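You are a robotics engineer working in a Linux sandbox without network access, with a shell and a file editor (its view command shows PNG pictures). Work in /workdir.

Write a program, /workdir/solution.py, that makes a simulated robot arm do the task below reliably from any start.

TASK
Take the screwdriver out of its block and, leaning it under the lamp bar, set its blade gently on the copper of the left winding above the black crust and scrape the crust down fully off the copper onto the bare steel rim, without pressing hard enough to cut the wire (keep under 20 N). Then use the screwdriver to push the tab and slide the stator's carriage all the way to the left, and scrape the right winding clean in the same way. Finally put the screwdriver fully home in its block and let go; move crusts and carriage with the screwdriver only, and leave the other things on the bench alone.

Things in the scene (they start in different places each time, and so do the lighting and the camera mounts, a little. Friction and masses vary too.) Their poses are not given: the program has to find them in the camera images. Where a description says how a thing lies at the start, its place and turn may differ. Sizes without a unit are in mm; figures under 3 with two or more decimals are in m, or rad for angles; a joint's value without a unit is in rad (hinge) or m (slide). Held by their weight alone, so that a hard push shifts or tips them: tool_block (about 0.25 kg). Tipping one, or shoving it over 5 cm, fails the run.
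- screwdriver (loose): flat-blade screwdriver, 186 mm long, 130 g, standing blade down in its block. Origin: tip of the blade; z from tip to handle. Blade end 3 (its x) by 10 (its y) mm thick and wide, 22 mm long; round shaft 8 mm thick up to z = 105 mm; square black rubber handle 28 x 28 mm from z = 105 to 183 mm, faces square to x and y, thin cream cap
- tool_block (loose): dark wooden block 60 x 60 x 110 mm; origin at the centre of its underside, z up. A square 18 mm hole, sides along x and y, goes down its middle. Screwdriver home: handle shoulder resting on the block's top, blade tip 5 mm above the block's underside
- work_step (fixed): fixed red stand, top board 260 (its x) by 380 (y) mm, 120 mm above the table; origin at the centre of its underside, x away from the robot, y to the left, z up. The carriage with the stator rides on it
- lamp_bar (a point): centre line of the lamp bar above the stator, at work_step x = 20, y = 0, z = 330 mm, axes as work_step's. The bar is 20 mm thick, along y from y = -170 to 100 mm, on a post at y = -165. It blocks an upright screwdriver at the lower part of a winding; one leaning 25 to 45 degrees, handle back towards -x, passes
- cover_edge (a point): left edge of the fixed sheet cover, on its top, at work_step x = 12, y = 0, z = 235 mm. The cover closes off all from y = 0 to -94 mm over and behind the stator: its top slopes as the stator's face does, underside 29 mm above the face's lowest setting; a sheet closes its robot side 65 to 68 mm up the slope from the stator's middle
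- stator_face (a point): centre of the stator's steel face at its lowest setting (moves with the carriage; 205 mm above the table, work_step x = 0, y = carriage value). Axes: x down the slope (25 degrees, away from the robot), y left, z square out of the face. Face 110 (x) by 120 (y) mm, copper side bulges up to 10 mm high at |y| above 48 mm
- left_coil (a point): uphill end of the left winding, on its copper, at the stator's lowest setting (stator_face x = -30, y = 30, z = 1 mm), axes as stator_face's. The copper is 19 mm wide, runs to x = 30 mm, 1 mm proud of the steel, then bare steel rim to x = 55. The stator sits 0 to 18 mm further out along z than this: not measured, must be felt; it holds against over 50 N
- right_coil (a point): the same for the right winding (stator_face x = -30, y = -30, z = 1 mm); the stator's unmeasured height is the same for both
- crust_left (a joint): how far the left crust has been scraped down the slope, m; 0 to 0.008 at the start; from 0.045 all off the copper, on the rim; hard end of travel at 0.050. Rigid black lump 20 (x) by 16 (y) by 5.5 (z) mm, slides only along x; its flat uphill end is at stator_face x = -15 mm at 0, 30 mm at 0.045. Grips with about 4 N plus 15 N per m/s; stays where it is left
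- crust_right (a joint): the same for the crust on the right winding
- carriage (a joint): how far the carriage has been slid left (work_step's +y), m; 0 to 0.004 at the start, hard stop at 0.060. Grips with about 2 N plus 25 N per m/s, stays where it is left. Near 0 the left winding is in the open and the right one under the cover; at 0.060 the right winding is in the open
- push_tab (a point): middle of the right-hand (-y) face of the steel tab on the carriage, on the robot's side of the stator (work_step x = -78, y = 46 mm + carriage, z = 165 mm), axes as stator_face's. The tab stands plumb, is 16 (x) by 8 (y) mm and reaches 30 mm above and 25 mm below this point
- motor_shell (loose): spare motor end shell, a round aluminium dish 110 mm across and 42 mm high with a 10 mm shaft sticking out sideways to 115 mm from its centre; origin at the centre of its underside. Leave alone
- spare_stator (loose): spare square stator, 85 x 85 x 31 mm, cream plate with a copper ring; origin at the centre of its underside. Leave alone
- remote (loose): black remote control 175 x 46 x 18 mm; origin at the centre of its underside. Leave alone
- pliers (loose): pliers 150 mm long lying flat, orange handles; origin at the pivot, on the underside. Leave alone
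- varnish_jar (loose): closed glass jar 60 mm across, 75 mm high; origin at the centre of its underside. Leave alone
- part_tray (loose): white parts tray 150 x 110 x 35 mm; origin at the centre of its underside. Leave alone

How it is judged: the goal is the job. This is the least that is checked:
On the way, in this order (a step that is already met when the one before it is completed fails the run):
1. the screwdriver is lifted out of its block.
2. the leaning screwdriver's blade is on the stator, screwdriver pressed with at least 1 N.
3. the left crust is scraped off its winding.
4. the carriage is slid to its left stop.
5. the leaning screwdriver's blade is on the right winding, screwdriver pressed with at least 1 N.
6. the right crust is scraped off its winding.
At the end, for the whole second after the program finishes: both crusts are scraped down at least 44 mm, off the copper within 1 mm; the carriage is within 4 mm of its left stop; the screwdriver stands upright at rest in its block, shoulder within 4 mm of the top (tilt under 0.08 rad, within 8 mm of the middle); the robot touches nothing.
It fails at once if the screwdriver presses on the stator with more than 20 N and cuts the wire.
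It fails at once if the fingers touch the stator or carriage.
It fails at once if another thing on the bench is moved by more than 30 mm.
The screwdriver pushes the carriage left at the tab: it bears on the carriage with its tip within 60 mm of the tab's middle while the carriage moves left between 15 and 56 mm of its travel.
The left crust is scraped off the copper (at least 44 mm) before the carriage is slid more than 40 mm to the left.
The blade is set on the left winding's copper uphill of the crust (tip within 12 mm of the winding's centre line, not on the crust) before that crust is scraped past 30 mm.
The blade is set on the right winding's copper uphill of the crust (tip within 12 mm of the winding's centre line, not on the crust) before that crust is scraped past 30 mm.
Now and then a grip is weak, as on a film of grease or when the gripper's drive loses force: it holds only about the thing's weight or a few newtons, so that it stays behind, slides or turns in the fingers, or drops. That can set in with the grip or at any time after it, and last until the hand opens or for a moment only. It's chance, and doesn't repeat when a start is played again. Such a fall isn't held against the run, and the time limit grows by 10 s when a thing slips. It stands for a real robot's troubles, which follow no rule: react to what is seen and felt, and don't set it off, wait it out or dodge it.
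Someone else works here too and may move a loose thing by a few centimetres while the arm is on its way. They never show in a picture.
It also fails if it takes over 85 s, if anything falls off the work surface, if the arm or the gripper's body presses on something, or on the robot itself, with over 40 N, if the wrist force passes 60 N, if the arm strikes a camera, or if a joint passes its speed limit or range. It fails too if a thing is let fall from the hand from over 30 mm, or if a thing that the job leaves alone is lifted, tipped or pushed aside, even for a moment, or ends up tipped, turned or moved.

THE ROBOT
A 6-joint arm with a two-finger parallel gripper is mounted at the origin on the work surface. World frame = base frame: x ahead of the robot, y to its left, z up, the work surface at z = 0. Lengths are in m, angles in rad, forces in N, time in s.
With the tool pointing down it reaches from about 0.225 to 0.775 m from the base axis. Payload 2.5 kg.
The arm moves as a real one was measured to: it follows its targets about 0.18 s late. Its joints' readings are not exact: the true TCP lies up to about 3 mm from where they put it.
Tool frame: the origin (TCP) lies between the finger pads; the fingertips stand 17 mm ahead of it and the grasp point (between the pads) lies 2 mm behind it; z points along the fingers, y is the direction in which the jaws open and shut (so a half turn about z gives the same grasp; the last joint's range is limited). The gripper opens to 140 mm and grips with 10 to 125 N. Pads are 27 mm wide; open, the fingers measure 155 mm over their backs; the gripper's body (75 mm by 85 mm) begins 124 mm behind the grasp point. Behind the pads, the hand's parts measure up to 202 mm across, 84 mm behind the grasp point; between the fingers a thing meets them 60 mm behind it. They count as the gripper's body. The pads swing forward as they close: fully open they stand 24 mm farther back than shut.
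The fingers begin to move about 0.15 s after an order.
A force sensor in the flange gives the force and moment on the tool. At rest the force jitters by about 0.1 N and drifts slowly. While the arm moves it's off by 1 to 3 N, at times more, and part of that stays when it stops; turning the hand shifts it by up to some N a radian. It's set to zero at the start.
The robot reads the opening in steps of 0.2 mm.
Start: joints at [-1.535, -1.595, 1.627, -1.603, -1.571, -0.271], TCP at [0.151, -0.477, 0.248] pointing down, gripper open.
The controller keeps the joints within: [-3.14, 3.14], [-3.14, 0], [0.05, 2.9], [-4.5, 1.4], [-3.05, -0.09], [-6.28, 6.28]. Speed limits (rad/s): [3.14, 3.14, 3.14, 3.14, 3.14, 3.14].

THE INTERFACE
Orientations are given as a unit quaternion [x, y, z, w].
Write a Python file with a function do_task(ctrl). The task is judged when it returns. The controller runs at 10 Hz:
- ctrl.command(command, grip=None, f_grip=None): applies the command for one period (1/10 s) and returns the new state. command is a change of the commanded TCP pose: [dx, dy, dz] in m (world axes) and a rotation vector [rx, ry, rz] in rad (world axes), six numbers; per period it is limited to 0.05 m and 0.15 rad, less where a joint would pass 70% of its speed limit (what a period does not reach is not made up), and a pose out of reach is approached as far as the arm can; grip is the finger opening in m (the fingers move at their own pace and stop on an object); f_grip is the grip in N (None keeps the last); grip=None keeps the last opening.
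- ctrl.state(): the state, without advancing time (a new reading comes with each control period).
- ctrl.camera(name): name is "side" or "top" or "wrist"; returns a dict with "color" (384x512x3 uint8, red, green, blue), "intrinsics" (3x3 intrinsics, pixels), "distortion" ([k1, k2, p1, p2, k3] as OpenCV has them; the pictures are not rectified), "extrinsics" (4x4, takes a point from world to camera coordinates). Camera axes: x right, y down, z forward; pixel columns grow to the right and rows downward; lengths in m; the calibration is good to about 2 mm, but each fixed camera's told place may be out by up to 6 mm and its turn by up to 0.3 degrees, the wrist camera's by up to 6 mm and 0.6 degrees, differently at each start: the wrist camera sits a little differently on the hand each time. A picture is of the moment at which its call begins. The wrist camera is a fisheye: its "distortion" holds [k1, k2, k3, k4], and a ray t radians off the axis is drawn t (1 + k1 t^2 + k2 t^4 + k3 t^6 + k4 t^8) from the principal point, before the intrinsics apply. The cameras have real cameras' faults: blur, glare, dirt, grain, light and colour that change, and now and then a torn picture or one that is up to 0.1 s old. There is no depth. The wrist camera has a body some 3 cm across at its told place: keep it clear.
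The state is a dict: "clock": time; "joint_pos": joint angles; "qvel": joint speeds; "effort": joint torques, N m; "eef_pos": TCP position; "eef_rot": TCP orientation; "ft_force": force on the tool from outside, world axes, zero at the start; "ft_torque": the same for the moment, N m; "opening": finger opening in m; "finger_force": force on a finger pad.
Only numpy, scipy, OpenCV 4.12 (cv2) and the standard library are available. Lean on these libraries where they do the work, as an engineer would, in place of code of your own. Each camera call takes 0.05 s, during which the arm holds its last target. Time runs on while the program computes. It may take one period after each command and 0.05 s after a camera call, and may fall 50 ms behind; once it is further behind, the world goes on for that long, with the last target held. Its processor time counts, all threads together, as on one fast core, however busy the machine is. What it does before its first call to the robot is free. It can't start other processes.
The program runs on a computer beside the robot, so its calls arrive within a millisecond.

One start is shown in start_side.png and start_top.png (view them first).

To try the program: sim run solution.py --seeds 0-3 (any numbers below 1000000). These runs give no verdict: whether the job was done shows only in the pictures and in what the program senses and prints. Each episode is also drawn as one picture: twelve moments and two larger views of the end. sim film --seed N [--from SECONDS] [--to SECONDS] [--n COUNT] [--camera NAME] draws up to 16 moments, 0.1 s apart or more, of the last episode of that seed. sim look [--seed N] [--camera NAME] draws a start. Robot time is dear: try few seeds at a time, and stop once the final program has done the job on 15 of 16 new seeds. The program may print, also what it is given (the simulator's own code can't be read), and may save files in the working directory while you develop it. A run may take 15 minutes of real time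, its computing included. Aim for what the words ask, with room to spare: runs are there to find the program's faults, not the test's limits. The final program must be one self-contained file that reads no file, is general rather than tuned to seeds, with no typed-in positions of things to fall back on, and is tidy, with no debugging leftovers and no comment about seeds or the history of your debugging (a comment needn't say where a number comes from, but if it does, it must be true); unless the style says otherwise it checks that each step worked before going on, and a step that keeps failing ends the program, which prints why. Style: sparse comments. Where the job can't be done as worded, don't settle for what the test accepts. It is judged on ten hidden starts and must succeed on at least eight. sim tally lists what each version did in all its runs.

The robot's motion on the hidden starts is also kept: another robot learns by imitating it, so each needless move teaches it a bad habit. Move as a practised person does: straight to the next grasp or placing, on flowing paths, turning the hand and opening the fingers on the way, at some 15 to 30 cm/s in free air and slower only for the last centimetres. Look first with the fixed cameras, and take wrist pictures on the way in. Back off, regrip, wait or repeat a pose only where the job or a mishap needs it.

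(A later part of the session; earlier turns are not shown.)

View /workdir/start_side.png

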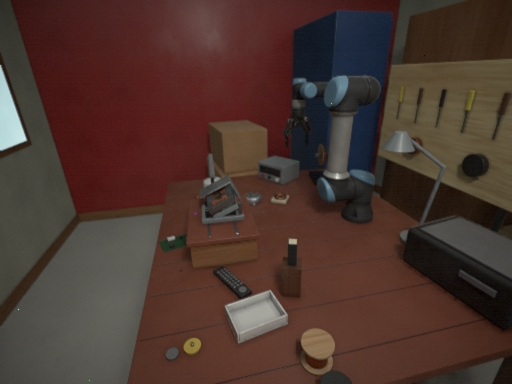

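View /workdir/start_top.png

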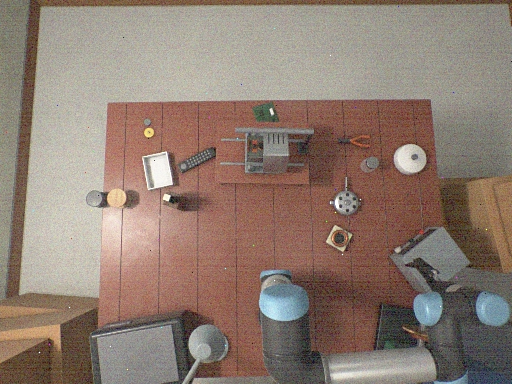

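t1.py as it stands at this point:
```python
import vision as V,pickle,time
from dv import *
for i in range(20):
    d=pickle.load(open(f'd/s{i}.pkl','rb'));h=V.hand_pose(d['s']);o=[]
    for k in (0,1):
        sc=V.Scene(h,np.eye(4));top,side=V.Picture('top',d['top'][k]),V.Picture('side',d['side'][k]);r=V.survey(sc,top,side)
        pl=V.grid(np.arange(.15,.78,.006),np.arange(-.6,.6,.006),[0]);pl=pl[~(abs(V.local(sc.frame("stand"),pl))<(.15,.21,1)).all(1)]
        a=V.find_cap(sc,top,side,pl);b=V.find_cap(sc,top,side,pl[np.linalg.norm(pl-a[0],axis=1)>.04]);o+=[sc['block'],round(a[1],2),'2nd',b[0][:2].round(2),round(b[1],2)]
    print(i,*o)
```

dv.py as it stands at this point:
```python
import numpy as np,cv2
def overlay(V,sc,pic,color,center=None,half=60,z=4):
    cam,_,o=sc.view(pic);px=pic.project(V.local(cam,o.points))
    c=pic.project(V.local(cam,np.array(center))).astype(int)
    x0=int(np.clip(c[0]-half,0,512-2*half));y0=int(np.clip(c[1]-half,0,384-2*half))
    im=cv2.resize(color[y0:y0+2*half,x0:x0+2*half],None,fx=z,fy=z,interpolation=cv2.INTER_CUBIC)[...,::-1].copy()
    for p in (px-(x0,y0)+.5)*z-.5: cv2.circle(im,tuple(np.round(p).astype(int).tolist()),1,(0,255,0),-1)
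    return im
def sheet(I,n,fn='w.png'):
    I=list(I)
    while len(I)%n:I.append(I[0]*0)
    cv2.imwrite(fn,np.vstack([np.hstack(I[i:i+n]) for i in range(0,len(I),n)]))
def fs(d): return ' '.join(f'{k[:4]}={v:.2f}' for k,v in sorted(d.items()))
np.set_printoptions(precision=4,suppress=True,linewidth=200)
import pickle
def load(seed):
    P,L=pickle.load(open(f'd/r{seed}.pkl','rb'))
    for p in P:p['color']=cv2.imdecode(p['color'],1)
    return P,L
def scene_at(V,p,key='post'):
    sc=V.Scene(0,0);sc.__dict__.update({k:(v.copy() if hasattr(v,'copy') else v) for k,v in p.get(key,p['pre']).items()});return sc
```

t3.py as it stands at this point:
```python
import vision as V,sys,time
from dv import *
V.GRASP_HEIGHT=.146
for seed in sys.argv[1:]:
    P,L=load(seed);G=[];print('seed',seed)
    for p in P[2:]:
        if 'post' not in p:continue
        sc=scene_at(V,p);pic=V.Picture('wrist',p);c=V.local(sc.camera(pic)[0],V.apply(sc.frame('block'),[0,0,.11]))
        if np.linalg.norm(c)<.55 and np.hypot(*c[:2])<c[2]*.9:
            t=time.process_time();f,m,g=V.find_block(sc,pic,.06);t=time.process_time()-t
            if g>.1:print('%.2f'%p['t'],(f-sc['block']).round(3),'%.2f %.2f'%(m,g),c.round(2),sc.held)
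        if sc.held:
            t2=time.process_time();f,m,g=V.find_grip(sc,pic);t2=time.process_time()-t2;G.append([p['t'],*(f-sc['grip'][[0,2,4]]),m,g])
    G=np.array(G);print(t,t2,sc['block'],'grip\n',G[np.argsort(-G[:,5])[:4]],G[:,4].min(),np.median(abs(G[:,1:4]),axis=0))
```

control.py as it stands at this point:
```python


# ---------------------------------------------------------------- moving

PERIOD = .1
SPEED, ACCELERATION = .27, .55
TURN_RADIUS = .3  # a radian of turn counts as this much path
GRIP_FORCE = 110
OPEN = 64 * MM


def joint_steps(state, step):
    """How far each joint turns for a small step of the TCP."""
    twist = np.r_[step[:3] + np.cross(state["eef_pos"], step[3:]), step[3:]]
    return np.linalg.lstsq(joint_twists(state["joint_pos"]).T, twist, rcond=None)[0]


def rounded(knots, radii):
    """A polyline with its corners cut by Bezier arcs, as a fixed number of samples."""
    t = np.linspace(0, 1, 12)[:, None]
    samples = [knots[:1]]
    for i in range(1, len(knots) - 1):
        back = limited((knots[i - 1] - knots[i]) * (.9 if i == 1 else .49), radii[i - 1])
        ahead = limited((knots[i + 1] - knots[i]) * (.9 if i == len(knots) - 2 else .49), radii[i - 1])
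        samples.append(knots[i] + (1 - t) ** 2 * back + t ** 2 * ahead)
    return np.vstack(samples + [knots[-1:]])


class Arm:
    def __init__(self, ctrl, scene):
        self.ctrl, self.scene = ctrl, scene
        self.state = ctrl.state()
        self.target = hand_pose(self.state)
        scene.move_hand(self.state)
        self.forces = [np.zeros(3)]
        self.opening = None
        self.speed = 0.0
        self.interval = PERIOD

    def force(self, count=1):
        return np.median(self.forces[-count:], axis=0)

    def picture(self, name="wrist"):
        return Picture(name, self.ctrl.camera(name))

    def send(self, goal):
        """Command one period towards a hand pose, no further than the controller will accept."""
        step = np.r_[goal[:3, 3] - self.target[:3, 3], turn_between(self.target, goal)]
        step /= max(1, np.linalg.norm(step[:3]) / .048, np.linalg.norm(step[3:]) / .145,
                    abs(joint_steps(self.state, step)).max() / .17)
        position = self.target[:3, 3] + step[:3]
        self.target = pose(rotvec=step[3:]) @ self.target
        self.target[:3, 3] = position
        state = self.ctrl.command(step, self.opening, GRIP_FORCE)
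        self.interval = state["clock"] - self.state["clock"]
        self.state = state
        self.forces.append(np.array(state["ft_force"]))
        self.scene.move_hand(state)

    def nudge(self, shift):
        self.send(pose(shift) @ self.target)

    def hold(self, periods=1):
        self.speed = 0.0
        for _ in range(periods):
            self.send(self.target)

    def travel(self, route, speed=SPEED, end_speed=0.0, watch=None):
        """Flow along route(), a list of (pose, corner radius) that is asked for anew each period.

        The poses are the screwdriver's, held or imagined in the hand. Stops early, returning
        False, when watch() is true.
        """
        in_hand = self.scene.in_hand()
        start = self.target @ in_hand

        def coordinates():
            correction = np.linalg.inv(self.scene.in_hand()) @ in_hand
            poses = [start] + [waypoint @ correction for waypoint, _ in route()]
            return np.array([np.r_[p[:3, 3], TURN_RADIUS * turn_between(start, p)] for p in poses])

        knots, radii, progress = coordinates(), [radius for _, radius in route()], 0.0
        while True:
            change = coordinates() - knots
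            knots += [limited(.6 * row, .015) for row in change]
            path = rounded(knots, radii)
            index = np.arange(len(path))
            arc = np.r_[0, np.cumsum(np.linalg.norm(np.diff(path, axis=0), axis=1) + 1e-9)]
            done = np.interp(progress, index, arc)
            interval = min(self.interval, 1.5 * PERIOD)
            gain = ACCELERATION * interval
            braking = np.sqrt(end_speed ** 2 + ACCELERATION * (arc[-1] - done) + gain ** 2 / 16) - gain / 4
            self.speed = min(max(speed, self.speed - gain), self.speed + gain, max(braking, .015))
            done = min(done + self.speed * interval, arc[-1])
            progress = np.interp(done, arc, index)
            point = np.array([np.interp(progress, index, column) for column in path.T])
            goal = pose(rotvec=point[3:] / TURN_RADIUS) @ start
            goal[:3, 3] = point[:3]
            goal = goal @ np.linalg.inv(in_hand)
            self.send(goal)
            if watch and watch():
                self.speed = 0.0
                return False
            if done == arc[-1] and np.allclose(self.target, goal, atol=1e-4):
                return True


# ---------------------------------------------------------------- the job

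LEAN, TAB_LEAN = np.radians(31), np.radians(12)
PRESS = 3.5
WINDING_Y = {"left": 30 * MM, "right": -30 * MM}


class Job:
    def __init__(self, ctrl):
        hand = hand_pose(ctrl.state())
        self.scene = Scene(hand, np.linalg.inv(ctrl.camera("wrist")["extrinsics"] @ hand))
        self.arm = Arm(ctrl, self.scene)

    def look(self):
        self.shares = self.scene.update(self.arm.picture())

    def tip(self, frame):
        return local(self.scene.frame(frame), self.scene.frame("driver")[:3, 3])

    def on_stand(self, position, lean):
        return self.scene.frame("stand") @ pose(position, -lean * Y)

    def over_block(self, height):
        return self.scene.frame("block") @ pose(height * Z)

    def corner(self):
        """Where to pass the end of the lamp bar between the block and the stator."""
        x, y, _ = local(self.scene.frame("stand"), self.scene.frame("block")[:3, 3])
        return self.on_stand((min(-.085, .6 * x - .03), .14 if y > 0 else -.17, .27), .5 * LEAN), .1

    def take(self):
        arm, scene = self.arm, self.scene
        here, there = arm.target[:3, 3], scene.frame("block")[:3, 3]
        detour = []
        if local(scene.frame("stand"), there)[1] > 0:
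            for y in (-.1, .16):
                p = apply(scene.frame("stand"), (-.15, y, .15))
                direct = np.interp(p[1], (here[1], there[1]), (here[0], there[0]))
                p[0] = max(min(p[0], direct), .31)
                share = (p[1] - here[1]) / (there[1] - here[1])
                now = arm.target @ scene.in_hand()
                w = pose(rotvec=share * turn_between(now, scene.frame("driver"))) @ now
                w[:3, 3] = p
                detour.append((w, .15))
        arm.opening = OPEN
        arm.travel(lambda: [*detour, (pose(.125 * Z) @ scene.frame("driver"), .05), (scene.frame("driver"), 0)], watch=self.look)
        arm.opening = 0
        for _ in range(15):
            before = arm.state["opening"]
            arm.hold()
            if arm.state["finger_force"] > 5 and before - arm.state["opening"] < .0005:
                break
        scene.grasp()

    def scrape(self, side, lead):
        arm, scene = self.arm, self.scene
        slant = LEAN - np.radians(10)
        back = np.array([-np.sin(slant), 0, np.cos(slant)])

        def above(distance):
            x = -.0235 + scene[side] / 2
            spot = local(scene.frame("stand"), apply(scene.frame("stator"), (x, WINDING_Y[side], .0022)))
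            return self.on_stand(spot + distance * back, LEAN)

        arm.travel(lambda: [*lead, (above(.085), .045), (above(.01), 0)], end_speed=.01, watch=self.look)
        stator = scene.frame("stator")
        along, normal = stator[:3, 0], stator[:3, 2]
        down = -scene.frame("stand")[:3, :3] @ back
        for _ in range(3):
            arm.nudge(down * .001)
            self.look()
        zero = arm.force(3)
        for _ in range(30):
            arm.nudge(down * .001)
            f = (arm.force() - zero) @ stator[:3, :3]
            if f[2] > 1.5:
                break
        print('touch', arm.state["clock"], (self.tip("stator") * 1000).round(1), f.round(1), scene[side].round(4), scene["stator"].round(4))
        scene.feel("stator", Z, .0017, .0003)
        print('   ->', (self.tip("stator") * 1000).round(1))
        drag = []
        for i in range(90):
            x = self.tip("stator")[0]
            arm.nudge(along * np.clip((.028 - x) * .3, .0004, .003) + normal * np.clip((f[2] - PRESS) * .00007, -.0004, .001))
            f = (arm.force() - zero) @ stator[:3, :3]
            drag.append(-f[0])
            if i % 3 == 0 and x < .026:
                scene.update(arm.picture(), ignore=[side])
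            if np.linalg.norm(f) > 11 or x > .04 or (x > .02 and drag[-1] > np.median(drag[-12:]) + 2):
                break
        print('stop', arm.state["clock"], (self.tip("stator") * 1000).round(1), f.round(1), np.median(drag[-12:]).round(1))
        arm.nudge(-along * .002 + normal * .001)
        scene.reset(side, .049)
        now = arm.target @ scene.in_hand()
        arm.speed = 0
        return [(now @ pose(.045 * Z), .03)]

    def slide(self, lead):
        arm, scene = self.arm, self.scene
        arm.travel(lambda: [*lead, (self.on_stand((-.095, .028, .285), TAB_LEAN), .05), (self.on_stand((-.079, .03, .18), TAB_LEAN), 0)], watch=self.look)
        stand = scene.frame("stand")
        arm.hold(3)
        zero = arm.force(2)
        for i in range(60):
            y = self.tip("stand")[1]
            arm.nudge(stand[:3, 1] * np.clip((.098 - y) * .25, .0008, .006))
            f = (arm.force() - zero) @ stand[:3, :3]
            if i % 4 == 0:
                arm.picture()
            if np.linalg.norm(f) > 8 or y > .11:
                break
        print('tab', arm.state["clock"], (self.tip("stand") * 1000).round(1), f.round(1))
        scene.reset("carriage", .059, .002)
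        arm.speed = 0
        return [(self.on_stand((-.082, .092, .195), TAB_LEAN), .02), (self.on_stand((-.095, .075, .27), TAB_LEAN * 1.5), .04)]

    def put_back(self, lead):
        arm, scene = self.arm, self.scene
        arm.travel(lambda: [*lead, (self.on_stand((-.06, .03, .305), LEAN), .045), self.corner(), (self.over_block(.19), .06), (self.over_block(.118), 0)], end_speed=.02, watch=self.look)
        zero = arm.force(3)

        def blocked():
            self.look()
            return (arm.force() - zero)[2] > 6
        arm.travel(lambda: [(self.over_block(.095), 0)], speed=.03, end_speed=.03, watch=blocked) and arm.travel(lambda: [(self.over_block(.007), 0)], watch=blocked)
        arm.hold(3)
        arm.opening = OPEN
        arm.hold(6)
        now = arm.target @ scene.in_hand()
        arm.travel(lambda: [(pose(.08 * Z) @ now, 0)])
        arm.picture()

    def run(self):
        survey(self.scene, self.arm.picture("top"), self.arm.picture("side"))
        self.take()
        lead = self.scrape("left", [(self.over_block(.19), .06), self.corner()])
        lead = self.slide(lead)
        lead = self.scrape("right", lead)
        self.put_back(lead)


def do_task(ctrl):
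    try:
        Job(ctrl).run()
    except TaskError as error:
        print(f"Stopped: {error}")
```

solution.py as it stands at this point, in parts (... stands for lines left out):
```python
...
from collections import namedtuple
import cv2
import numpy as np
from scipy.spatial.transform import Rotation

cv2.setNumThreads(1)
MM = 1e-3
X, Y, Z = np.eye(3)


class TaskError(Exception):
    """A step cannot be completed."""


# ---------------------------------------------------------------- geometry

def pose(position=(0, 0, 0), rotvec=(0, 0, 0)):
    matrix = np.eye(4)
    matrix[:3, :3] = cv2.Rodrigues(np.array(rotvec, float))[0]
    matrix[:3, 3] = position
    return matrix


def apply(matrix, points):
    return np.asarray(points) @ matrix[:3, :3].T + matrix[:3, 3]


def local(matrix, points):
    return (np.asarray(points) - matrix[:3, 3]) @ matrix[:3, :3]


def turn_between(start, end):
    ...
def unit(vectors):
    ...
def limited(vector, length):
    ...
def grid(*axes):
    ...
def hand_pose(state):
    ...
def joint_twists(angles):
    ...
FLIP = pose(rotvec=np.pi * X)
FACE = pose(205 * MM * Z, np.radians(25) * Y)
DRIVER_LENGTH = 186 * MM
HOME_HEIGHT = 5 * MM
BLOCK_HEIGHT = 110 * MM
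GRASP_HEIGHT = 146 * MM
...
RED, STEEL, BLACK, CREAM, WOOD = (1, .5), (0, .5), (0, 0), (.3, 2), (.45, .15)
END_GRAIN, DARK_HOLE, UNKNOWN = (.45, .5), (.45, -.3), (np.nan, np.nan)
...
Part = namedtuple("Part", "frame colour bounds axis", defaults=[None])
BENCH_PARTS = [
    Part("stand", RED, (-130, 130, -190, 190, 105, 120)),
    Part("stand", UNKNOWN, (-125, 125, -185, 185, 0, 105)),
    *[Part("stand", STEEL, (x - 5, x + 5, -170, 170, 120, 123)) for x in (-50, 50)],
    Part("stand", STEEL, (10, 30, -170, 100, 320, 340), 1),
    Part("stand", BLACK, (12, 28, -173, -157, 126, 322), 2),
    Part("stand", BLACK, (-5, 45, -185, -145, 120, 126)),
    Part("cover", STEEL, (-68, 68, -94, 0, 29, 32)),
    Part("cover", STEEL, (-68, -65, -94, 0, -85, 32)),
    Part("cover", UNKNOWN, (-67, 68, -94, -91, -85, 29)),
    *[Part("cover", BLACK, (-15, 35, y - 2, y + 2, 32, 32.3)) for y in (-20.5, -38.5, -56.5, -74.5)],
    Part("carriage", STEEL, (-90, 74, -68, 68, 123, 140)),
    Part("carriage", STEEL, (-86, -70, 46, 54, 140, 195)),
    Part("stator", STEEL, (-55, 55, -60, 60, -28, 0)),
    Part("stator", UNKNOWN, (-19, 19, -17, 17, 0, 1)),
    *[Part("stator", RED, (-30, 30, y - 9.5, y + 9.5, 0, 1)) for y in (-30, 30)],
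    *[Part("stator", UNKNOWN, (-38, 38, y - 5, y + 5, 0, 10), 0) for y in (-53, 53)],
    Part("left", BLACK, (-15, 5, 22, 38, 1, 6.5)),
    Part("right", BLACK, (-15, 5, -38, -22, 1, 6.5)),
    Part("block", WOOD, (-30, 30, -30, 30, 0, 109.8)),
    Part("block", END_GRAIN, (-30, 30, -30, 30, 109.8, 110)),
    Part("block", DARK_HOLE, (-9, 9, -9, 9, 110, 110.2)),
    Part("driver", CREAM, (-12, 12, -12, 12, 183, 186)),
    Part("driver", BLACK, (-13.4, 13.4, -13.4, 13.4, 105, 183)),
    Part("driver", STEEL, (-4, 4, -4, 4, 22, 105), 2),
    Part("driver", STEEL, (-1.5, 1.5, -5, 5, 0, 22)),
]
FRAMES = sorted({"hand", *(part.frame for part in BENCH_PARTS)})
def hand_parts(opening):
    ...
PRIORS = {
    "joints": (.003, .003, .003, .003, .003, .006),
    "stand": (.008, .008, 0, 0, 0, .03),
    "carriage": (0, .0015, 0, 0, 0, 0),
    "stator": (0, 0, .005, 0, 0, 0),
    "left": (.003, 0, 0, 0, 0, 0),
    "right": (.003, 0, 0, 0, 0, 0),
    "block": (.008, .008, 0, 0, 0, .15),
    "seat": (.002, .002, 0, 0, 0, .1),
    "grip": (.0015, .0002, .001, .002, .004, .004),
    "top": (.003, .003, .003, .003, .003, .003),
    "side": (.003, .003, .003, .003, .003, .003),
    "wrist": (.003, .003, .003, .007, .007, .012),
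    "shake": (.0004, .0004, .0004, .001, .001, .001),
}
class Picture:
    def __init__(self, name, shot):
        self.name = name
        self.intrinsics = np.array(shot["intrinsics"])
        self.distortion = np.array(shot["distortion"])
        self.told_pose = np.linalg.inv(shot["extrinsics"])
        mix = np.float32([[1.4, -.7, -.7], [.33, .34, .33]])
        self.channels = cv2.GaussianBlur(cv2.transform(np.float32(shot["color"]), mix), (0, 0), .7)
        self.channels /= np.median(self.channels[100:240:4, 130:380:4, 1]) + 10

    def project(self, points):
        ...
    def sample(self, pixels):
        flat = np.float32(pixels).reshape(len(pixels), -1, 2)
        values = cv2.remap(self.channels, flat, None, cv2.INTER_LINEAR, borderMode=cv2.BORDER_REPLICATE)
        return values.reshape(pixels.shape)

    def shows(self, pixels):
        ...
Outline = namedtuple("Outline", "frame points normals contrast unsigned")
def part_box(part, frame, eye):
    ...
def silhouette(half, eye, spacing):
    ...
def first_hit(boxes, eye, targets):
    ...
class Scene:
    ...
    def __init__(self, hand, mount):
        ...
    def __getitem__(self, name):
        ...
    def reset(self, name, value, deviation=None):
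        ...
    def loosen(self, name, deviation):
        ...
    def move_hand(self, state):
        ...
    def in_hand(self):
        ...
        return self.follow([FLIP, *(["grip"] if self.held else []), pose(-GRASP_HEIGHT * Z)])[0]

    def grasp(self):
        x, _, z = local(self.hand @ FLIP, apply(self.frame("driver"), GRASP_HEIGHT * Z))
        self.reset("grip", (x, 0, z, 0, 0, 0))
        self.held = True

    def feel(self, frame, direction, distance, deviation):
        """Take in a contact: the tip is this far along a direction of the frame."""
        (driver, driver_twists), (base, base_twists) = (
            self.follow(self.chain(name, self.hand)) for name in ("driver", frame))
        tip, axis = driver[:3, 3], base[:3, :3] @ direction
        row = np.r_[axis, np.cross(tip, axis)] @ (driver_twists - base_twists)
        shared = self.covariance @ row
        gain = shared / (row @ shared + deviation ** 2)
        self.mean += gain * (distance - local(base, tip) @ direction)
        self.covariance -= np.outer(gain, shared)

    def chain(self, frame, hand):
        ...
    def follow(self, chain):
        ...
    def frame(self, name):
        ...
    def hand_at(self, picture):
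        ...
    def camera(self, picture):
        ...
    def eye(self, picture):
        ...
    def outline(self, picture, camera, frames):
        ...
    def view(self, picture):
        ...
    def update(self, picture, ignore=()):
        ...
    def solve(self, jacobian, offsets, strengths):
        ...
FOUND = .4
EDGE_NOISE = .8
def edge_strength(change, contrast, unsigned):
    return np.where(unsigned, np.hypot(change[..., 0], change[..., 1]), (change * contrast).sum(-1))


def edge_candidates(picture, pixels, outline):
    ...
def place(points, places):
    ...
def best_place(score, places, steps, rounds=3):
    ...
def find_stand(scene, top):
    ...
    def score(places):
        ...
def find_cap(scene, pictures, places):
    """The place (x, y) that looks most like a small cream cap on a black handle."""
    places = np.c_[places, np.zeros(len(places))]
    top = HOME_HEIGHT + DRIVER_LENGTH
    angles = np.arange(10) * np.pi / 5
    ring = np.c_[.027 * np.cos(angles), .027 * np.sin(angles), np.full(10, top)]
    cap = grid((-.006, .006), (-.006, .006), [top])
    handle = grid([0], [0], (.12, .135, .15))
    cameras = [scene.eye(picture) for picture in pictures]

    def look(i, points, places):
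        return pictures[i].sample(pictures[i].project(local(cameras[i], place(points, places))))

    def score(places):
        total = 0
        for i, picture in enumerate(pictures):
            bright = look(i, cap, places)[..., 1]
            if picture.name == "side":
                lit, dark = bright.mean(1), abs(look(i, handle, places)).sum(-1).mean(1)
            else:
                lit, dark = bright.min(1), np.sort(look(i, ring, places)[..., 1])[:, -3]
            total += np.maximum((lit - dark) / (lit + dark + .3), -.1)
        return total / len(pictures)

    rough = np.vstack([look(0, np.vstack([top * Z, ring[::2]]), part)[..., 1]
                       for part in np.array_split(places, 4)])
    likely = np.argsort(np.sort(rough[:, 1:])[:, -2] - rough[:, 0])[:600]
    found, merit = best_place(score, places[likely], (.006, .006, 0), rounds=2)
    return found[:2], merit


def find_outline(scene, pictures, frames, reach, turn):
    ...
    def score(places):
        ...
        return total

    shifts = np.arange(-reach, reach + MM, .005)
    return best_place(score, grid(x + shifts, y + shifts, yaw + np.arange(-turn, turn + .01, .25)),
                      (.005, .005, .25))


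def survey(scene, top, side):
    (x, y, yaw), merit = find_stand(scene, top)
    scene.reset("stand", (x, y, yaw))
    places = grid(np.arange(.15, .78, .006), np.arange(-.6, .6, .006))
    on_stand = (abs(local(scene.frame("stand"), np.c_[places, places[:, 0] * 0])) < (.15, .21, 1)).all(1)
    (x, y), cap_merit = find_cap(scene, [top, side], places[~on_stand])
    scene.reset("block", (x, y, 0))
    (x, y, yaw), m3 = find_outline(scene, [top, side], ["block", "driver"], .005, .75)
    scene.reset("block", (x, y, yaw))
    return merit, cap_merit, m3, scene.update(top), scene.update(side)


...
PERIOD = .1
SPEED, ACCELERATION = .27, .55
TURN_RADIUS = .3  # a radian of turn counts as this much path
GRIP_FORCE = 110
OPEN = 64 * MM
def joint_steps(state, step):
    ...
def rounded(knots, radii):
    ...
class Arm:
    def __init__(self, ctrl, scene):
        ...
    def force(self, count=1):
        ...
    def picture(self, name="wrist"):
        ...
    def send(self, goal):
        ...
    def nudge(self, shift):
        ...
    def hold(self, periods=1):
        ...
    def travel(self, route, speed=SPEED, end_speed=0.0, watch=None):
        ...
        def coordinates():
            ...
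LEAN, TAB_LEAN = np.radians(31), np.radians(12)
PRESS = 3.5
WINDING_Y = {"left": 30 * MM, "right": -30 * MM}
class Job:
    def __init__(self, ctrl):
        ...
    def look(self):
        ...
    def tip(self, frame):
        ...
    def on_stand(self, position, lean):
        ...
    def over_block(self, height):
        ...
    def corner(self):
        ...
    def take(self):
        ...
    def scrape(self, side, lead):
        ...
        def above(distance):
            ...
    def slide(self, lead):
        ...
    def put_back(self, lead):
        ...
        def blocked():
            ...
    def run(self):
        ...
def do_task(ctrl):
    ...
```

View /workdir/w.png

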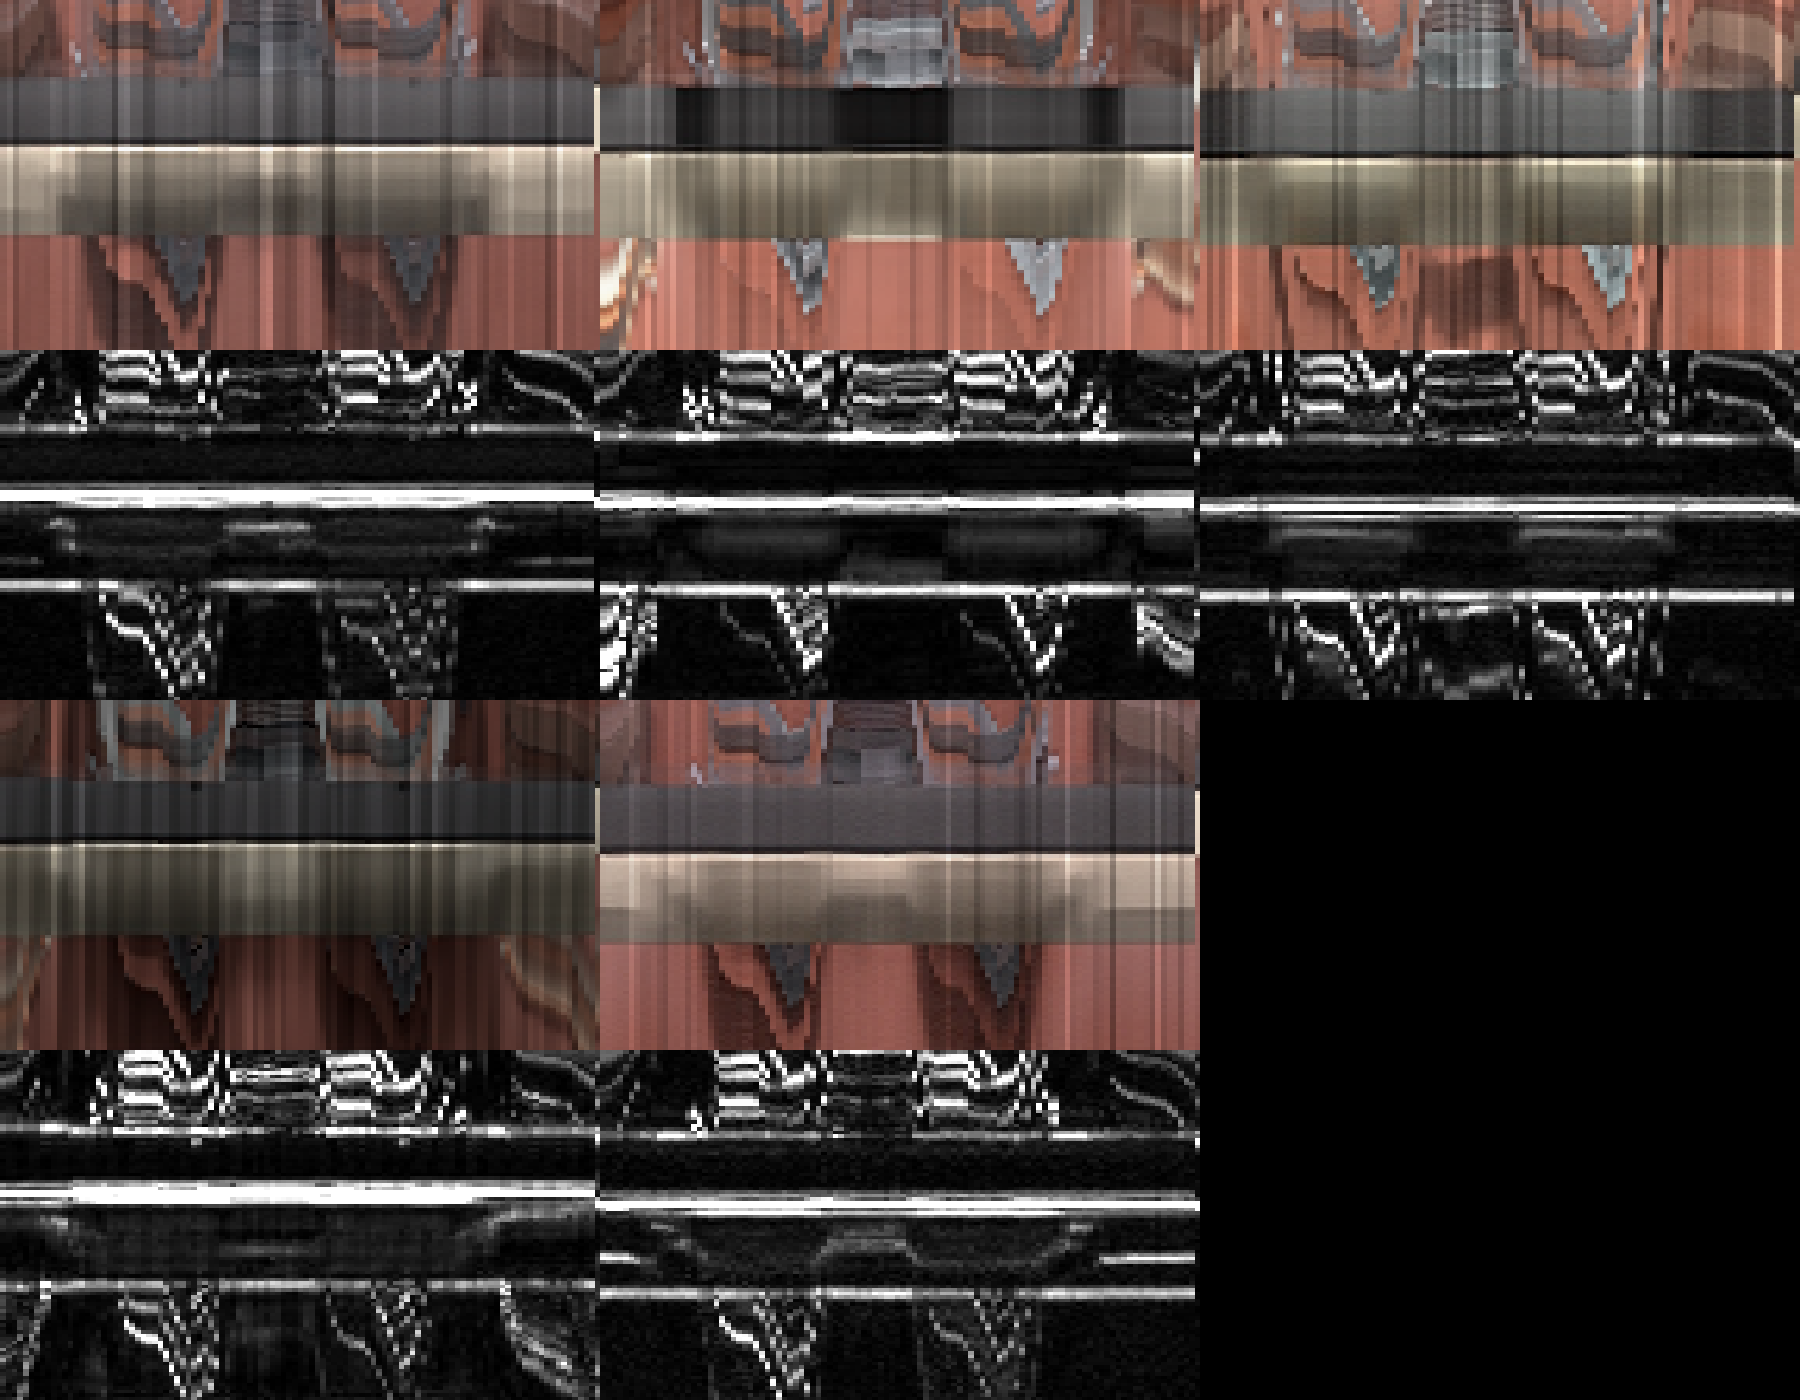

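```bash
cd /workdir; python3 - <<'E'
s=open('vision.py').read()
for a,b in [("mix = np.float32([[1.4, -.7, -.7], [.33, .34, .33]])","mix = np.float32([[1.4, -.7, -.7], [.33, .34, .33], [-1, 2, -1]])  # red, bright, cream"),
("return values.reshape(pixels.shape)","return values.reshape(*pixels.shape[:-1], 3)"),
("(change * contrast).sum(-1))","(change[..., :2] * contrast).sum(-1))"),
("change(rim, places).reshape(len(places), 4, -1, 2)","change(rim, places)[..., :2].reshape(len(places), 4, -1, 2)"),
('''class TaskError(Exception):
    """A step cannot be completed."""
''','''class TaskError(Exception):
    """The job cannot be completed."""


class Miss(Exception):
    """A step did not work and may be tried again."""


class Slip(Miss):
    """The screwdriver is no longer held firmly."""


class Drop(Miss):
    """The screwdriver has left the fingers."""
'''),
('''    Returns the best (x, y, yaw) and how much better it scores than the known place.
''','''    Returns the best (x, y, yaw), its score and the known place's score (NaN if that is hidden).
'''),
("    return found, merit, merit - score(known[None])[0]\n\n\ndef find_grip","""    hidden = np.isnan(picture.sample(picture.project(local(eye, place(middle[1], known[None]))))).mean()
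    return found, merit, np.nan if hidden > .3 else score(known[None])[0]


def find_grip"""),
]:
    assert a in s,a; s=s.replace(a,b)
a=s.index("    def contrast(lit, dark)");b=s.index("    likely = np.argsort(np.sort(rough")
s=s[:a]+'''    def pale(picture, points, places):
        return look(picture, points, places) @ (-.6, 1, 0)

    def score(places):
        lit, around = pale(top, cap, places).min(1), np.sort(pale(top, ring, places))[:, -3]
        above = np.maximum((lit - around) / (abs(lit) + abs(around) + .3), 0)
        lit, dark = pale(side, cap, places).mean(1), abs(look(side, handle, places)[..., :2]).sum(-1).mean(1)
        beside = np.maximum((lit - dark) / (abs(lit) + dark + .3), 0)
        return above + np.minimum(beside, 2 * above) - .3 * pale(top, block, places).mean(1)

    rough = np.vstack([pale(top, np.vstack([height * Z, ring[::2]]), part) for part in np.array_split(places, 4)])
'''+s[b:]
s=s.replace("    eyes = {picture","    block = grid((-.02, .02), (-.02, .02), (.05, .1))\n    eyes = {picture")
a=s.index("def find_grip");b=s.index("def survey")
s=s[:a]+'''def cap_row(scene, picture):
    """The wrist picture's row where the held screwdriver's dark handle meets its cap."""
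    front = apply(scene.in_hand(), (12 * MM, 0, DRIVER_LENGTH))
    expected = picture.project(local(scene.camera(picture)[0], apply(scene.hand_at(picture), front)))
    rows = np.arange(-12, 12, .25)
    profile = picture.sample(expected + grid(range(-8, 9), rows).reshape(17, -1, 2))[..., 1].mean(0)
    return expected[1] + rows[4:-4][np.argmax(profile[8:] - profile[:-8])]


def find_grip(scene, picture):
    """Search for how the screwdriver has slid (x, z) and turned between the pads.

    Returns the best (x, z, turn) and how much better it scores than the known grip.
    """
    camera = np.linalg.inv(scene.hand_at(picture) @ FLIP) @ scene.camera(picture)[0]
    cap = square_edge(12 * MM, DRIVER_LENGTH, 1.3 * MM, 3)
    shoulder = np.array([grid([x], (-9, 7, 10), [105]) for x in (11.5, 15.3)]) * MM
    x, y, z = (np.hstack([cap, shoulder]).reshape(-1, 3) - GRASP_HEIGHT * Z).T
    known = scene["grip"][[0, 2, 4]]

    def score(grips):
        points = place(np.c_[x, z, y], grips * (1, 1, -1))[..., [0, 2, 1]]
        pixels = picture.project(local(camera, points)).reshape(-1, 2, 5, 3, 2)
        inner, outer = picture.sample(pixels).mean(3).swapaxes(0, 1)
        front, left, back, right, end = (inner - outer).swapaxes(0, 1)
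        on_cap = sum(np.tanh(edge @ (0, 1.5, 3)) for edge in (front, left, right)) + np.tanh(back[:, 2] * 5)
        end_in_view = pixels[:, 0, 4, 0, 1] < pixels[:, 1, 0, 0, 1]
        on_end = np.where(end_in_view, np.tanh(np.linalg.norm(end, axis=1) * 5) - 2 * abs(inner[:, 4, 0]), .3)
        return (on_cap + on_end) / 5 - abs(grips - known) @ (10, 2, .25)

    grips = grid(known[0] + np.array([-.004, 0, .004]), np.arange(-.06, .03, .004), np.arange(-.7, .71, .035))
    found, merit = best_place(score, np.vstack([grips, known]), (.004, .004, .05))
    return found, merit - score(known[None])[0]


'''+s[b:]
s=s.replace('''    def feel(self''','''    def release(self):
        self.reset("seat", 0, (.003, .003, .05))
        self.loosen("block", (.002, .002, .03))
        self.held = False

    def feel(self''').replace('''        self.held = True
''','''        self.loosen("block", (.001, .001, .02))
        self.held = True
''')
open('vision.py','w').write(s)

s=open('control.py').read()
s=s[:s.index("# ---------------------------------------------------------------- the job")]+'''# ---------------------------------------------------------------- the job

LEAN, TAB_LEAN = np.radians(31), np.radians(12)
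PRESS = 3.5
FORCE_LIMIT = 12
TRIES = 4
WINDING_Y = {"left": 30 * MM, "right": -30 * MM}
# Where the blade's middle is when it lies on the copper, meets a crust at 0, meets the tab at 0.
ON_COPPER, AT_CRUST, AT_TAB = 1.9 * MM, -16.5 * MM, 41 * MM
CRUST_STOP, CARRIAGE_STOP = 50 * MM, 60 * MM
TAB_X, TAB_Z = -78.5 * MM, 180 * MM


class Job:
    def __init__(self, ctrl):
        hand = hand_pose(ctrl.state())
        self.scene = Scene(hand, np.linalg.inv(ctrl.camera("wrist")["extrinsics"] @ hand))
        self.arm = Arm(ctrl, self.scene)
        self.last_seen = {}
        self.block_sighting = None
        self.cap_rows = []
        self.loose = False

    def run(self):
        if not any(survey(self.scene, self.arm.picture("top"), self.arm.picture("side")) for _ in range(TRIES)):
            raise TaskError("the fixed cameras do not show the stand and the screwdriver")
        self.attempt("scraping the left winding", lambda: self.scrape("left"))
        self.attempt("sliding the carriage", self.slide_carriage)
        self.attempt("scraping the right winding", lambda: self.scrape("right"))
        self.attempt("putting the screwdriver home", self.stow, firm_grip=False)
        self.withdraw()

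    def attempt(self, name, step, firm_grip=True):
        """Do a step with the screwdriver in hand; after a slip it is gripped anew in its block."""
        for _ in range(TRIES):
            try:
                if self.loose and firm_grip:
                    self.stow()
                if not self.scene.held:
                    self.take()
                return step()
            except Miss as miss:
                print(f"{self.arm.state['clock']:.1f} s, {name}: {miss}")
                self.arm.halt()
                if isinstance(miss, Drop):
                    self.let_go()
                elif isinstance(miss, Slip):
                    self.loose = True
                    self.gaze(2)
        raise TaskError(f"{name} keeps failing")

    # ------------------------------------------------------------ watching

    def look(self, ignore=()):
        picture = self.arm.picture()
        if self.scene.held:
            self.watch_grip(picture)
        self.watch_block(picture)
        for name, share in self.scene.update(picture, ignore).items():
            if share >= FOUND:
                self.last_seen[name] = self.arm.state["clock"]

    def gaze(self, periods):
        for _ in range(periods):
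            self.arm.hold()
            if self.arm.state["opening"] > .02:
                self.look()

    def sees(self, name):
        return self.arm.state["clock"] - self.last_seen.get(name, -np.inf) < 1

    def watch_grip(self, picture):
        if self.arm.state["opening"] < .02:
            raise Drop("the screwdriver slipped out of the fingers")
        if self.loose:
            (x, z, turn), gain = find_grip(self.scene, picture)
            if gain > .12:
                self.scene.reset("grip", (x, 0, z, 0, turn, 0), (.002, .0002, .004, .002, .04, .004))
            self.scene.loosen("grip", (.0002, 0, .0007, 0, .005, 0))
            return
        self.cap_rows.append(cap_row(self.scene, picture))
        if all(abs(row - self.cap_rows[0]) > 2 for row in self.cap_rows[-2:]):
            raise Slip("the screwdriver moved in the fingers")

    def watch_block(self, picture):
        """Take up a new place for the block once two pictures in a row agree on it."""
        scene, earlier = self.scene, self.block_sighting
        self.block_sighting = None
        x, y, z = local(scene.camera(picture)[0], apply(scene.frame("block"), BLOCK_HEIGHT * Z))
        if np.hypot(x, y) > .9 * z or np.linalg.norm((x, y, z)) > .56:
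            return
        found, merit, known_merit = find_block(scene, picture, .066)
        if merit > .55 and merit > known_merit + .2:
            self.block_sighting = found
            if earlier is not None and np.linalg.norm(found[:2] - earlier[:2]) < .005:
                scene.reset("block", found, (.003, .003, .08))
                scene.reset("seat", 0)
        elif not scene.held:
            scene.loosen("block", (.0005, .0005, .015))

    def guard(self):
        """A watch for free travel: keep looking, and stop on meeting anything."""
        zero = self.arm.free_force

        def watch():
            if np.linalg.norm(self.arm.force() - zero) > FORCE_LIMIT + 3:
                raise Miss("the hand met something on its way")
            self.look()
        return watch

    # ------------------------------------------------------------ routes

    def tip(self, frame):
        return local(self.scene.frame(frame), (self.scene.hand @ self.scene.in_hand())[:3, 3])

    def on_stand(self, position, lean):
        return self.scene.frame("stand") @ pose(position, -lean * Y)

    def over_block(self, height):
        return self.scene.frame("block") @ pose(height * Z)

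    def in_hole(self):
        x, y, z = self.tip("block")
        return np.hypot(x, y) < .02 and z < BLOCK_HEIGHT - .008

    def corner(self):
        """Where to round the end of the lamp bar between block and stator, on the stand."""
        x, y, _ = local(self.scene.frame("stand"), self.scene.frame("block")[:3, 3])
        return np.array([min(-.085, .6 * x - .03), .14 if y > 0 else -.17, .27])

    def way_out(self):
        """Waypoints that lift the blade clear of the stator or the tab, if it is there."""
        x, y, z = self.tip("stand")
        if not (-.12 < x < .08 and 0 < y < .13 and z < .255):
            return []
        if x < -.055:
            return [(self.on_stand((TAB_X - .004, max(y - .009, .025), max(z, .2)), TAB_LEAN), .02),
                    (self.on_stand((-.095, max(y - .025, .03), .275), 1.5 * TAB_LEAN), .04)]
        return [(self.on_stand((x - .022, y, z + .042), LEAN), .03)]

    def way_to_stator(self):
        """Waypoints from wherever the blade is to the open side of the stator."""
        corner, route = self.corner(), self.way_out()
        x, y, z = self.tip("block")
        if np.hypot(x, y) < .04 and z < .17:
            route.append((self.over_block(.195), .06))
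        if self.tip("stand")[1] / corner[1] > 1:
            route.append((self.on_stand(corner, LEAN / 2), .1))
        return route

    def way_to_block(self):
        """Waypoints from wherever the blade is to the block's side of the stand."""
        corner, route = self.corner(), self.way_out()
        x, y, _ = self.tip("stand")
        if corner[1] < 0 < y and x > -.12:
            route.append((self.on_stand((-.06, .03, .305), .9 * LEAN), .045))
        if y / corner[1] < 1:
            route.append((self.on_stand(corner, LEAN / 2), .1))
        return route

    def way_past_stand(self):
        """Waypoints for the empty hand between the robot's base and the stand, if it has to pass."""
        stand, start = self.scene.frame("stand"), self.arm.target @ self.scene.in_hand()
        goal, route = self.scene.frame("driver"), []
        here, there = local(stand, [start[:3, 3], goal[:3, 3]])
        for y in (-.15, .15):
            if here[1] < y < there[1]:
                share = (y - here[1]) / (there[1] - here[1])
                waypoint = pose(rotvec=share * turn_between(start, goal)) @ start
                waypoint[:3, 3] = apply(stand, (min(here[0] + share * (there[0] - here[0]), -.13), y, .16))
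                waypoint[0, 3] = max(waypoint[0, 3], .31)
                route.append((waypoint, .15))
        return route

    # ------------------------------------------------------------ steps

    def take(self):
        arm, scene = self.arm, self.scene
        arm.opening = OPEN
        offset = local(scene.frame("driver"), arm.target[:3, 3])
        lead, guard = self.way_past_stand(), self.guard()
        above = np.hypot(*offset[:2]) < .015
        if not above and offset[2] < .23:
            lead.insert(0, (pose((.26 - offset[2]) * Z) @ arm.target @ scene.in_hand(), .02))

        def route():
            driver = scene.frame("driver")
            return [*([] if above else [*lead, (pose(.135 * Z) @ driver, .05)]), (driver, 0)]

        def watch():
            guard()
            x, y, z = local(scene.frame("driver"), arm.target[:3, 3])
            if z < .225 and np.hypot(x, y) < .01 and not self.sees("driver"):
                raise Miss("the screwdriver is not to be seen in its block")

        arm.travel(route, watch)
        if not .024 < arm.move_fingers(0) < .0295:
            arm.move_fingers(OPEN)
            raise Miss("the fingers did not close flat on the handle")
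        scene.grasp()
        self.cap_rows = []

    def let_go(self):
        self.arm.move_fingers(OPEN)
        self.scene.release()
        self.loose = False

    def carry(self, route, end_speed=0.0):
        guard = self.guard()

        def watch():
            guard()
            if self.in_hole() and self.arm.state["finger_force"] < GRIP_FORCE / 3 and not self.loose:
                raise Slip("the grip is weak")

        self.arm.travel(route, watch, end_speed)

    def creep(self, step, periods, threshold):
        """Step on until something pushes back; returns whether it did."""
        for period in range(periods):
            self.arm.nudge(step)
            if -self.arm.load() @ unit(step) > threshold:
                return True
            if period % 3 == 2:
                self.look()
        return False

    def scrape(self, side):
        self.set_blade(side)
        arm, scene = self.arm, self.scene
        axes = scene.frame("stator")[:3, :3]
        stop, drags = AT_CRUST + CRUST_STOP, []
        for period in range(120):
            x, load = self.tip("stator")[0], arm.load() @ axes
            drags.append(-load[0])
            pushing = np.median(drags[-3:]) > 2.5
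            if pushing:
                scene.reset(side, np.clip(x - AT_CRUST, scene[side], CRUST_STOP))
            at_stop = x > stop - .004 and drags[-1] > max(np.median(drags[-12:]), 3.5) + 2
            if at_stop or x > stop + .007 or np.linalg.norm(load) > FORCE_LIMIT:
                break
            if period % 2 == 0 and x < stop - .006:
                self.look(ignore=[side])
            advance = np.clip(.3 * (stop - .004 - x), .0004, min(.003, .001 * (period + 1)))
            arm.nudge(axes @ (advance, 0, np.clip(.00007 * (load[2] - PRESS), -.0003, .001)))
        arm.nudge(axes @ (-.003, 0, .002))
        if not (at_stop and pushing):
            raise Miss("the crust was not felt to reach the end of its travel")

    def set_blade(self, side):
        """Come down along the wrist camera's line of sight: the stator's height then cannot shift the spot."""
        arm, scene = self.arm, self.scene
        sight = unit(local(scene.in_hand(), scene.mount[:3, 3]))
        lead = self.way_to_stator()

        def above(distance):
            crust_end = -.015 + scene[side]
            x = min(max((crust_end - .032) / 2, crust_end - .013), .022)
            spot = apply(scene.frame("stator"), (x, WINDING_Y[side], ON_COPPER))
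            return self.on_stand(local(scene.frame("stand"), spot), LEAN) @ pose(distance * sight)

        self.carry(lambda: [*lead, (above(.085), .045), (above(.011), 0)], end_speed=.01)
        down = -above(0)[:3, :3] @ sight
        for _ in range(3):
            arm.nudge(down * .0013)
            self.look()
        if not self.sees("stator"):
            raise Miss("the stator is not where it should be")
        arm.tare()
        if not self.creep(down * MM, 30, 1.2):
            raise Miss("the blade did not meet the copper")
        scene.feel("stator", Z, ON_COPPER, .0004)

    def slide_carriage(self):
        arm, scene = self.arm, self.scene
        lead, start = self.way_to_stator(), AT_TAB + scene["carriage"] - .012
        self.carry(lambda: [*lead, (self.on_stand((-.095, start, .285), TAB_LEAN), .05),
                            (self.on_stand((TAB_X, start, TAB_Z), TAB_LEAN), 0)], end_speed=.02)
        left = scene.frame("stand")[:3, 1]
        for step in (.001, .002, .003):
            arm.nudge(left * step)
        arm.tare()
        stop, drags = AT_TAB + CARRIAGE_STOP, []
        for period in range(80):
            y, load = self.tip("stand")[1], arm.load()
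            drags.append(-load @ left)
            if np.median(drags[-3:]) > 1.2:
                scene.reset("carriage", np.clip(y - AT_TAB, scene["carriage"], CARRIAGE_STOP), .003)
            at_stop = y > stop - .003 and drags[-1] > np.median(drags[-12:]) + 2.5
            if at_stop or y > stop + .008 or np.linalg.norm(load) > FORCE_LIMIT:
                break
            if period % 2 == 0 and y < stop - .008:
                self.look(ignore=["carriage", "stator", "left", "right"])
            arm.nudge(left * np.clip(.25 * (stop - .003 - y), .0008, .006))
        arm.nudge(-left * .003)
        if not at_stop:
            raise Miss("the carriage was not felt to reach its stop")

    def stow(self):
        arm = self.arm
        margin = .008 if self.loose else .002
        if not self.in_hole():
            lead = self.way_to_block()
            self.carry(lambda: [*lead, (self.over_block(.2), .06),
                                (self.over_block(BLOCK_HEIGHT + .009 + margin), 0)], end_speed=.025)
            for _ in range(2):
                arm.nudge(-.0025 * Z)
                self.look()
            arm.tare()
            if self.creep(-.002 * Z, round(7 + margin / MM), 2):
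                arm.nudge(.008 * Z)
                self.scene.loosen("block", (.003, .003, .05))
                raise Miss("the blade missed the hole")
        self.carry(lambda: [(self.over_block(HOME_HEIGHT + .002 + margin), 0)], end_speed=.01)
        for _ in range(2):
            arm.nudge(-.0008 * Z)
        arm.tare()
        seated = self.creep(-.0008 * Z, round(5 + 2.5 * margin / MM), 2)
        arm.halt()
        if not seated and self.tip("block")[2] > HOME_HEIGHT + .004:
            raise Miss("the handle did not come to rest on the block")
        self.let_go()

    def withdraw(self):
        clear = self.arm.target @ self.scene.in_hand() @ pose(.09 * Z)
        self.arm.travel(lambda: [(clear, 0)], self.look)
        self.gaze(1)
        if not self.sees("driver"):
            raise TaskError("the screwdriver is not to be seen standing in its block")


def do_task(ctrl):
    try:
        Job(ctrl).run()
        print("Both windings are scraped and the screwdriver is home.")
    except TaskError as error:
        print(f"Stopped: {error}")
'''
s=s.replace('''    def picture(self''','''    def tare(self):
        self.free_force = self.force(3)

    def load(self):
        return self.force() - self.free_force

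    def picture(self''').replace("        self.opening = None\n","        self.free_force = np.zeros(3)\n        self.opening = None\n")
s=s.replace('''        self.send(pose(shift) @ self.target)
''','''        self.send(pose(shift) @ self.target)
        self.speed = np.linalg.norm(shift) / PERIOD
''')
a=s.index("    def hold(self");b=s.index("        in_hand = self.scene.in_hand()")
s=s[:a]+'''    def hold(self):
        self.nudge(np.zeros(3))

    def halt(self):
        """Stop; if the tool is pressing, take back the part of the order that it has not yet followed."""
        ahead = self.target[:3, 3] - self.state["eef_pos"]
        self.nudge(-ahead if self.load() @ unit(ahead) < -2 else np.zeros(3))
        self.speed = 0.0

    def move_fingers(self, opening):
        """Wait until the fingers are there or have stopped on something; returns their opening."""
        self.opening = opening
        for period in range(15):
            before = self.state["opening"]
            self.hold()
            now = self.state["opening"]
            if abs(now - opening) < .005 or period > 2 and abs(now - before) < .0005:
                break
        return now

    def travel(self, route, watch, end_speed=0.0):
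        """Flow along route(), a list of (pose, corner radius) that is asked for anew each period.

        The poses are the screwdriver's, held or imagined in the hand. watch() is called on the way.
        """
'''+s[b:]
s=s.replace('''            if watch and watch():
                self.speed = 0.0
                return False
            if done == arc[-1] and np.allclose(self.target, goal, atol=1e-4):
                return True
''','''            watch()
            if done == arc[-1] and not shifted and np.allclose(self.target, goal, atol=1e-4):
                return
        raise TaskError("the arm cannot follow its route")
''').replace("        while True:\n            change","        for _ in range(150):\n            change")
s=s.replace("            self.speed = min(max(speed, self.speed - gain), self.speed + gain, max(braking, .015))","""            shifted = np.linalg.norm(change[-1]) > .005 + .1 * (arc[-1] - done)
            wanted = self.speed / 2 if shifted else min(SPEED, self.speed + gain)
            self.speed = min(wanted, max(braking, .015))""")
open('control.py','w').write(s)
E
python3 t1.py | cut -c1-62
cat > t3.py <<'E'
import vision as V,sys,time
from dv import *
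V.GRASP_HEIGHT=float(sys.argv[1])
for seed in sys.argv[2:]:
    P,L=load(seed);G=[];R=[]
    for p in P[2:]:
        if 'post' not in p or not p['pre']['held']:continue
        sc=scene_at(V,p);pic=V.Picture('wrist',p);R.append(V.cap_row(sc,pic))
        f,g=V.find_grip(sc,pic);G.append([p['t'],*(f-sc['grip'][[0,2,4]]),g])
    G=np.array(G);R=np.sort(np.array(R)-R[0]);print(seed,R[:3],R[-3:],np.median(G[:,1:],axis=0),(G[:,4]>.12).mean());print(G[np.argsort(-G[:,4])[:3]])
E
python3 t3.py .146 9 10 11 12 14
```

```text
0 [ 0.4264 -0.3131  0.175 ] 0.74 2nd [0.74 0.48] 0.07 [ 0.4264
1 [ 0.5381 -0.3352 -0.075 ] 0.58 2nd [ 0.32 -0.21] 0.12 [ 0.53
2 [ 0.4354 -0.249  -0.439 ] 0.53 2nd [ 0.36 -0.08] 0.18 [ 0.43
3 [ 0.3994 -0.2906 -0.3177] 0.63 2nd [0.2  0.05] 0.21 [ 0.399 
4 [ 0.3998 -0.2996 -0.3677] 0.31 2nd [ 0.33 -0.14] 0.1 [ 0.399
5 [ 0.3499  0.3934 -0.3427] 0.56 2nd [ 0.34 -0.17] 0.1 [ 0.349
6 [ 0.4429  0.3083 -0.15  ] 0.63 2nd [0.19 0.05] 0.22 [ 0.4429
7 [ 0.3863 -0.4076  0.2463] 0.79 2nd [ 0.37 -0.18] 0.15 [ 0.38
8 [ 0.3679  0.4534 -0.1213] 0.67 2nd [0.2  0.05] 0.19 [ 0.3679
9 [0.4425 0.3979 0.3427] 0.37 2nd [ 0.34 -0.18] 0.13 [0.4425 0
10 [ 0.5303 -0.2647 -0.0463] 0.39 2nd [ 0.37 -0.23] 0.19 [ 0.5
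11 [ 0.3188  0.2944 -0.2677] 0.32 2nd [ 0.35 -0.17] 0.01 [ 0.3
12 [ 0.4984 -0.3499 -0.2963] 0.6 2nd [ 0.38 -0.2 ] 0.12 [ 0.49
13 [ 0.5906 -0.2902 -0.3677] 0.2 2nd [0.2  0.06] 0.12 [ 0.5906
14 [0.5366 0.414  0.1963] 0.49 2nd [ 0.33 -0.16] 0.1 [0.5366 0
15 [ 0.45    0.3191 -0.1463] 0.71 2nd [ 0.3  -0.16] 0.18 [ 0.4
16 [ 0.5381 -0.3135  0.3677] 0.22 2nd [ 0.36 -0.2 ] 0.18 [ 0.5
17 [0.465  0.3465 0.125 ] 0.62 2nd [0.19 0.06] 0.17 [0.4646 0.
18 [0.4005 0.4091 0.0713] 0.57 2nd [ 0.37 -0.15] 0.09 [0.4005 
19 [0.5329 0.3473 0.0463] 0.69 2nd [ 0.33 -0.21] 0.15 [0.5321 
9 [-0.159  -0.1448 -0.1294] [0.106  0.106  0.1082] [0.     0.0011 0.0228 0.0774] 0.1978021978021978
[[ 8.1583  0.0035  0.0059 -0.0007  0.191 ]
 [24.8083  0.     -0.0015  0.0344  0.1747]
 [14.2083  0.     -0.0001  0.0332  0.1625]]
10 [-0.1448 -0.1251 -0.1237] [0.1298 0.1313 0.1374] [ 0.     -0.0001  0.0182  0.0547] 0.011235955056179775
[[ 9.9083 -0.0035  0.0233  0.2695  0.1417]
 [13.3083 -0.001  -0.0063  0.0059  0.1162]
 [24.6583  0.0045  0.0168  0.0367  0.1128]]
11 [-0.9456 -0.9113 -0.2627] [-0.037  -0.0259  0.    ] [0.001  0.0037 0.0263 0.0573] 0.05555555555555555
[[10.15    0.0035  0.0131  0.0257  0.1743]
 [24.75    0.002   0.0019 -0.0058  0.1513]
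 [17.7     0.      0.0026  0.0429  0.1431]]
12 [-1.0977 -1.0939 -1.0799] [0.     0.0819 0.0823] [0.0025 0.0086 0.0375 0.1249] 0.5445544554455446
[[6.0583 0.0025 0.009  0.0537 0.3836]
 [6.3583 0.0025 0.009  0.059  0.3123]
 [6.5083 0.0025 0.0094 0.0562 0.2968]]
14 [-0.8526 -0.8457 -0.8373] [0.1889 0.2017 0.219 ] [0.     0.0001 0.0245 0.0807] 0.13
[[25.45    0.     -0.0013  0.0323  0.2102]
 [ 8.55    0.      0.0021  0.0429  0.169 ]
 [23.     -0.001  -0.0048  0.0262  0.1564]]
```

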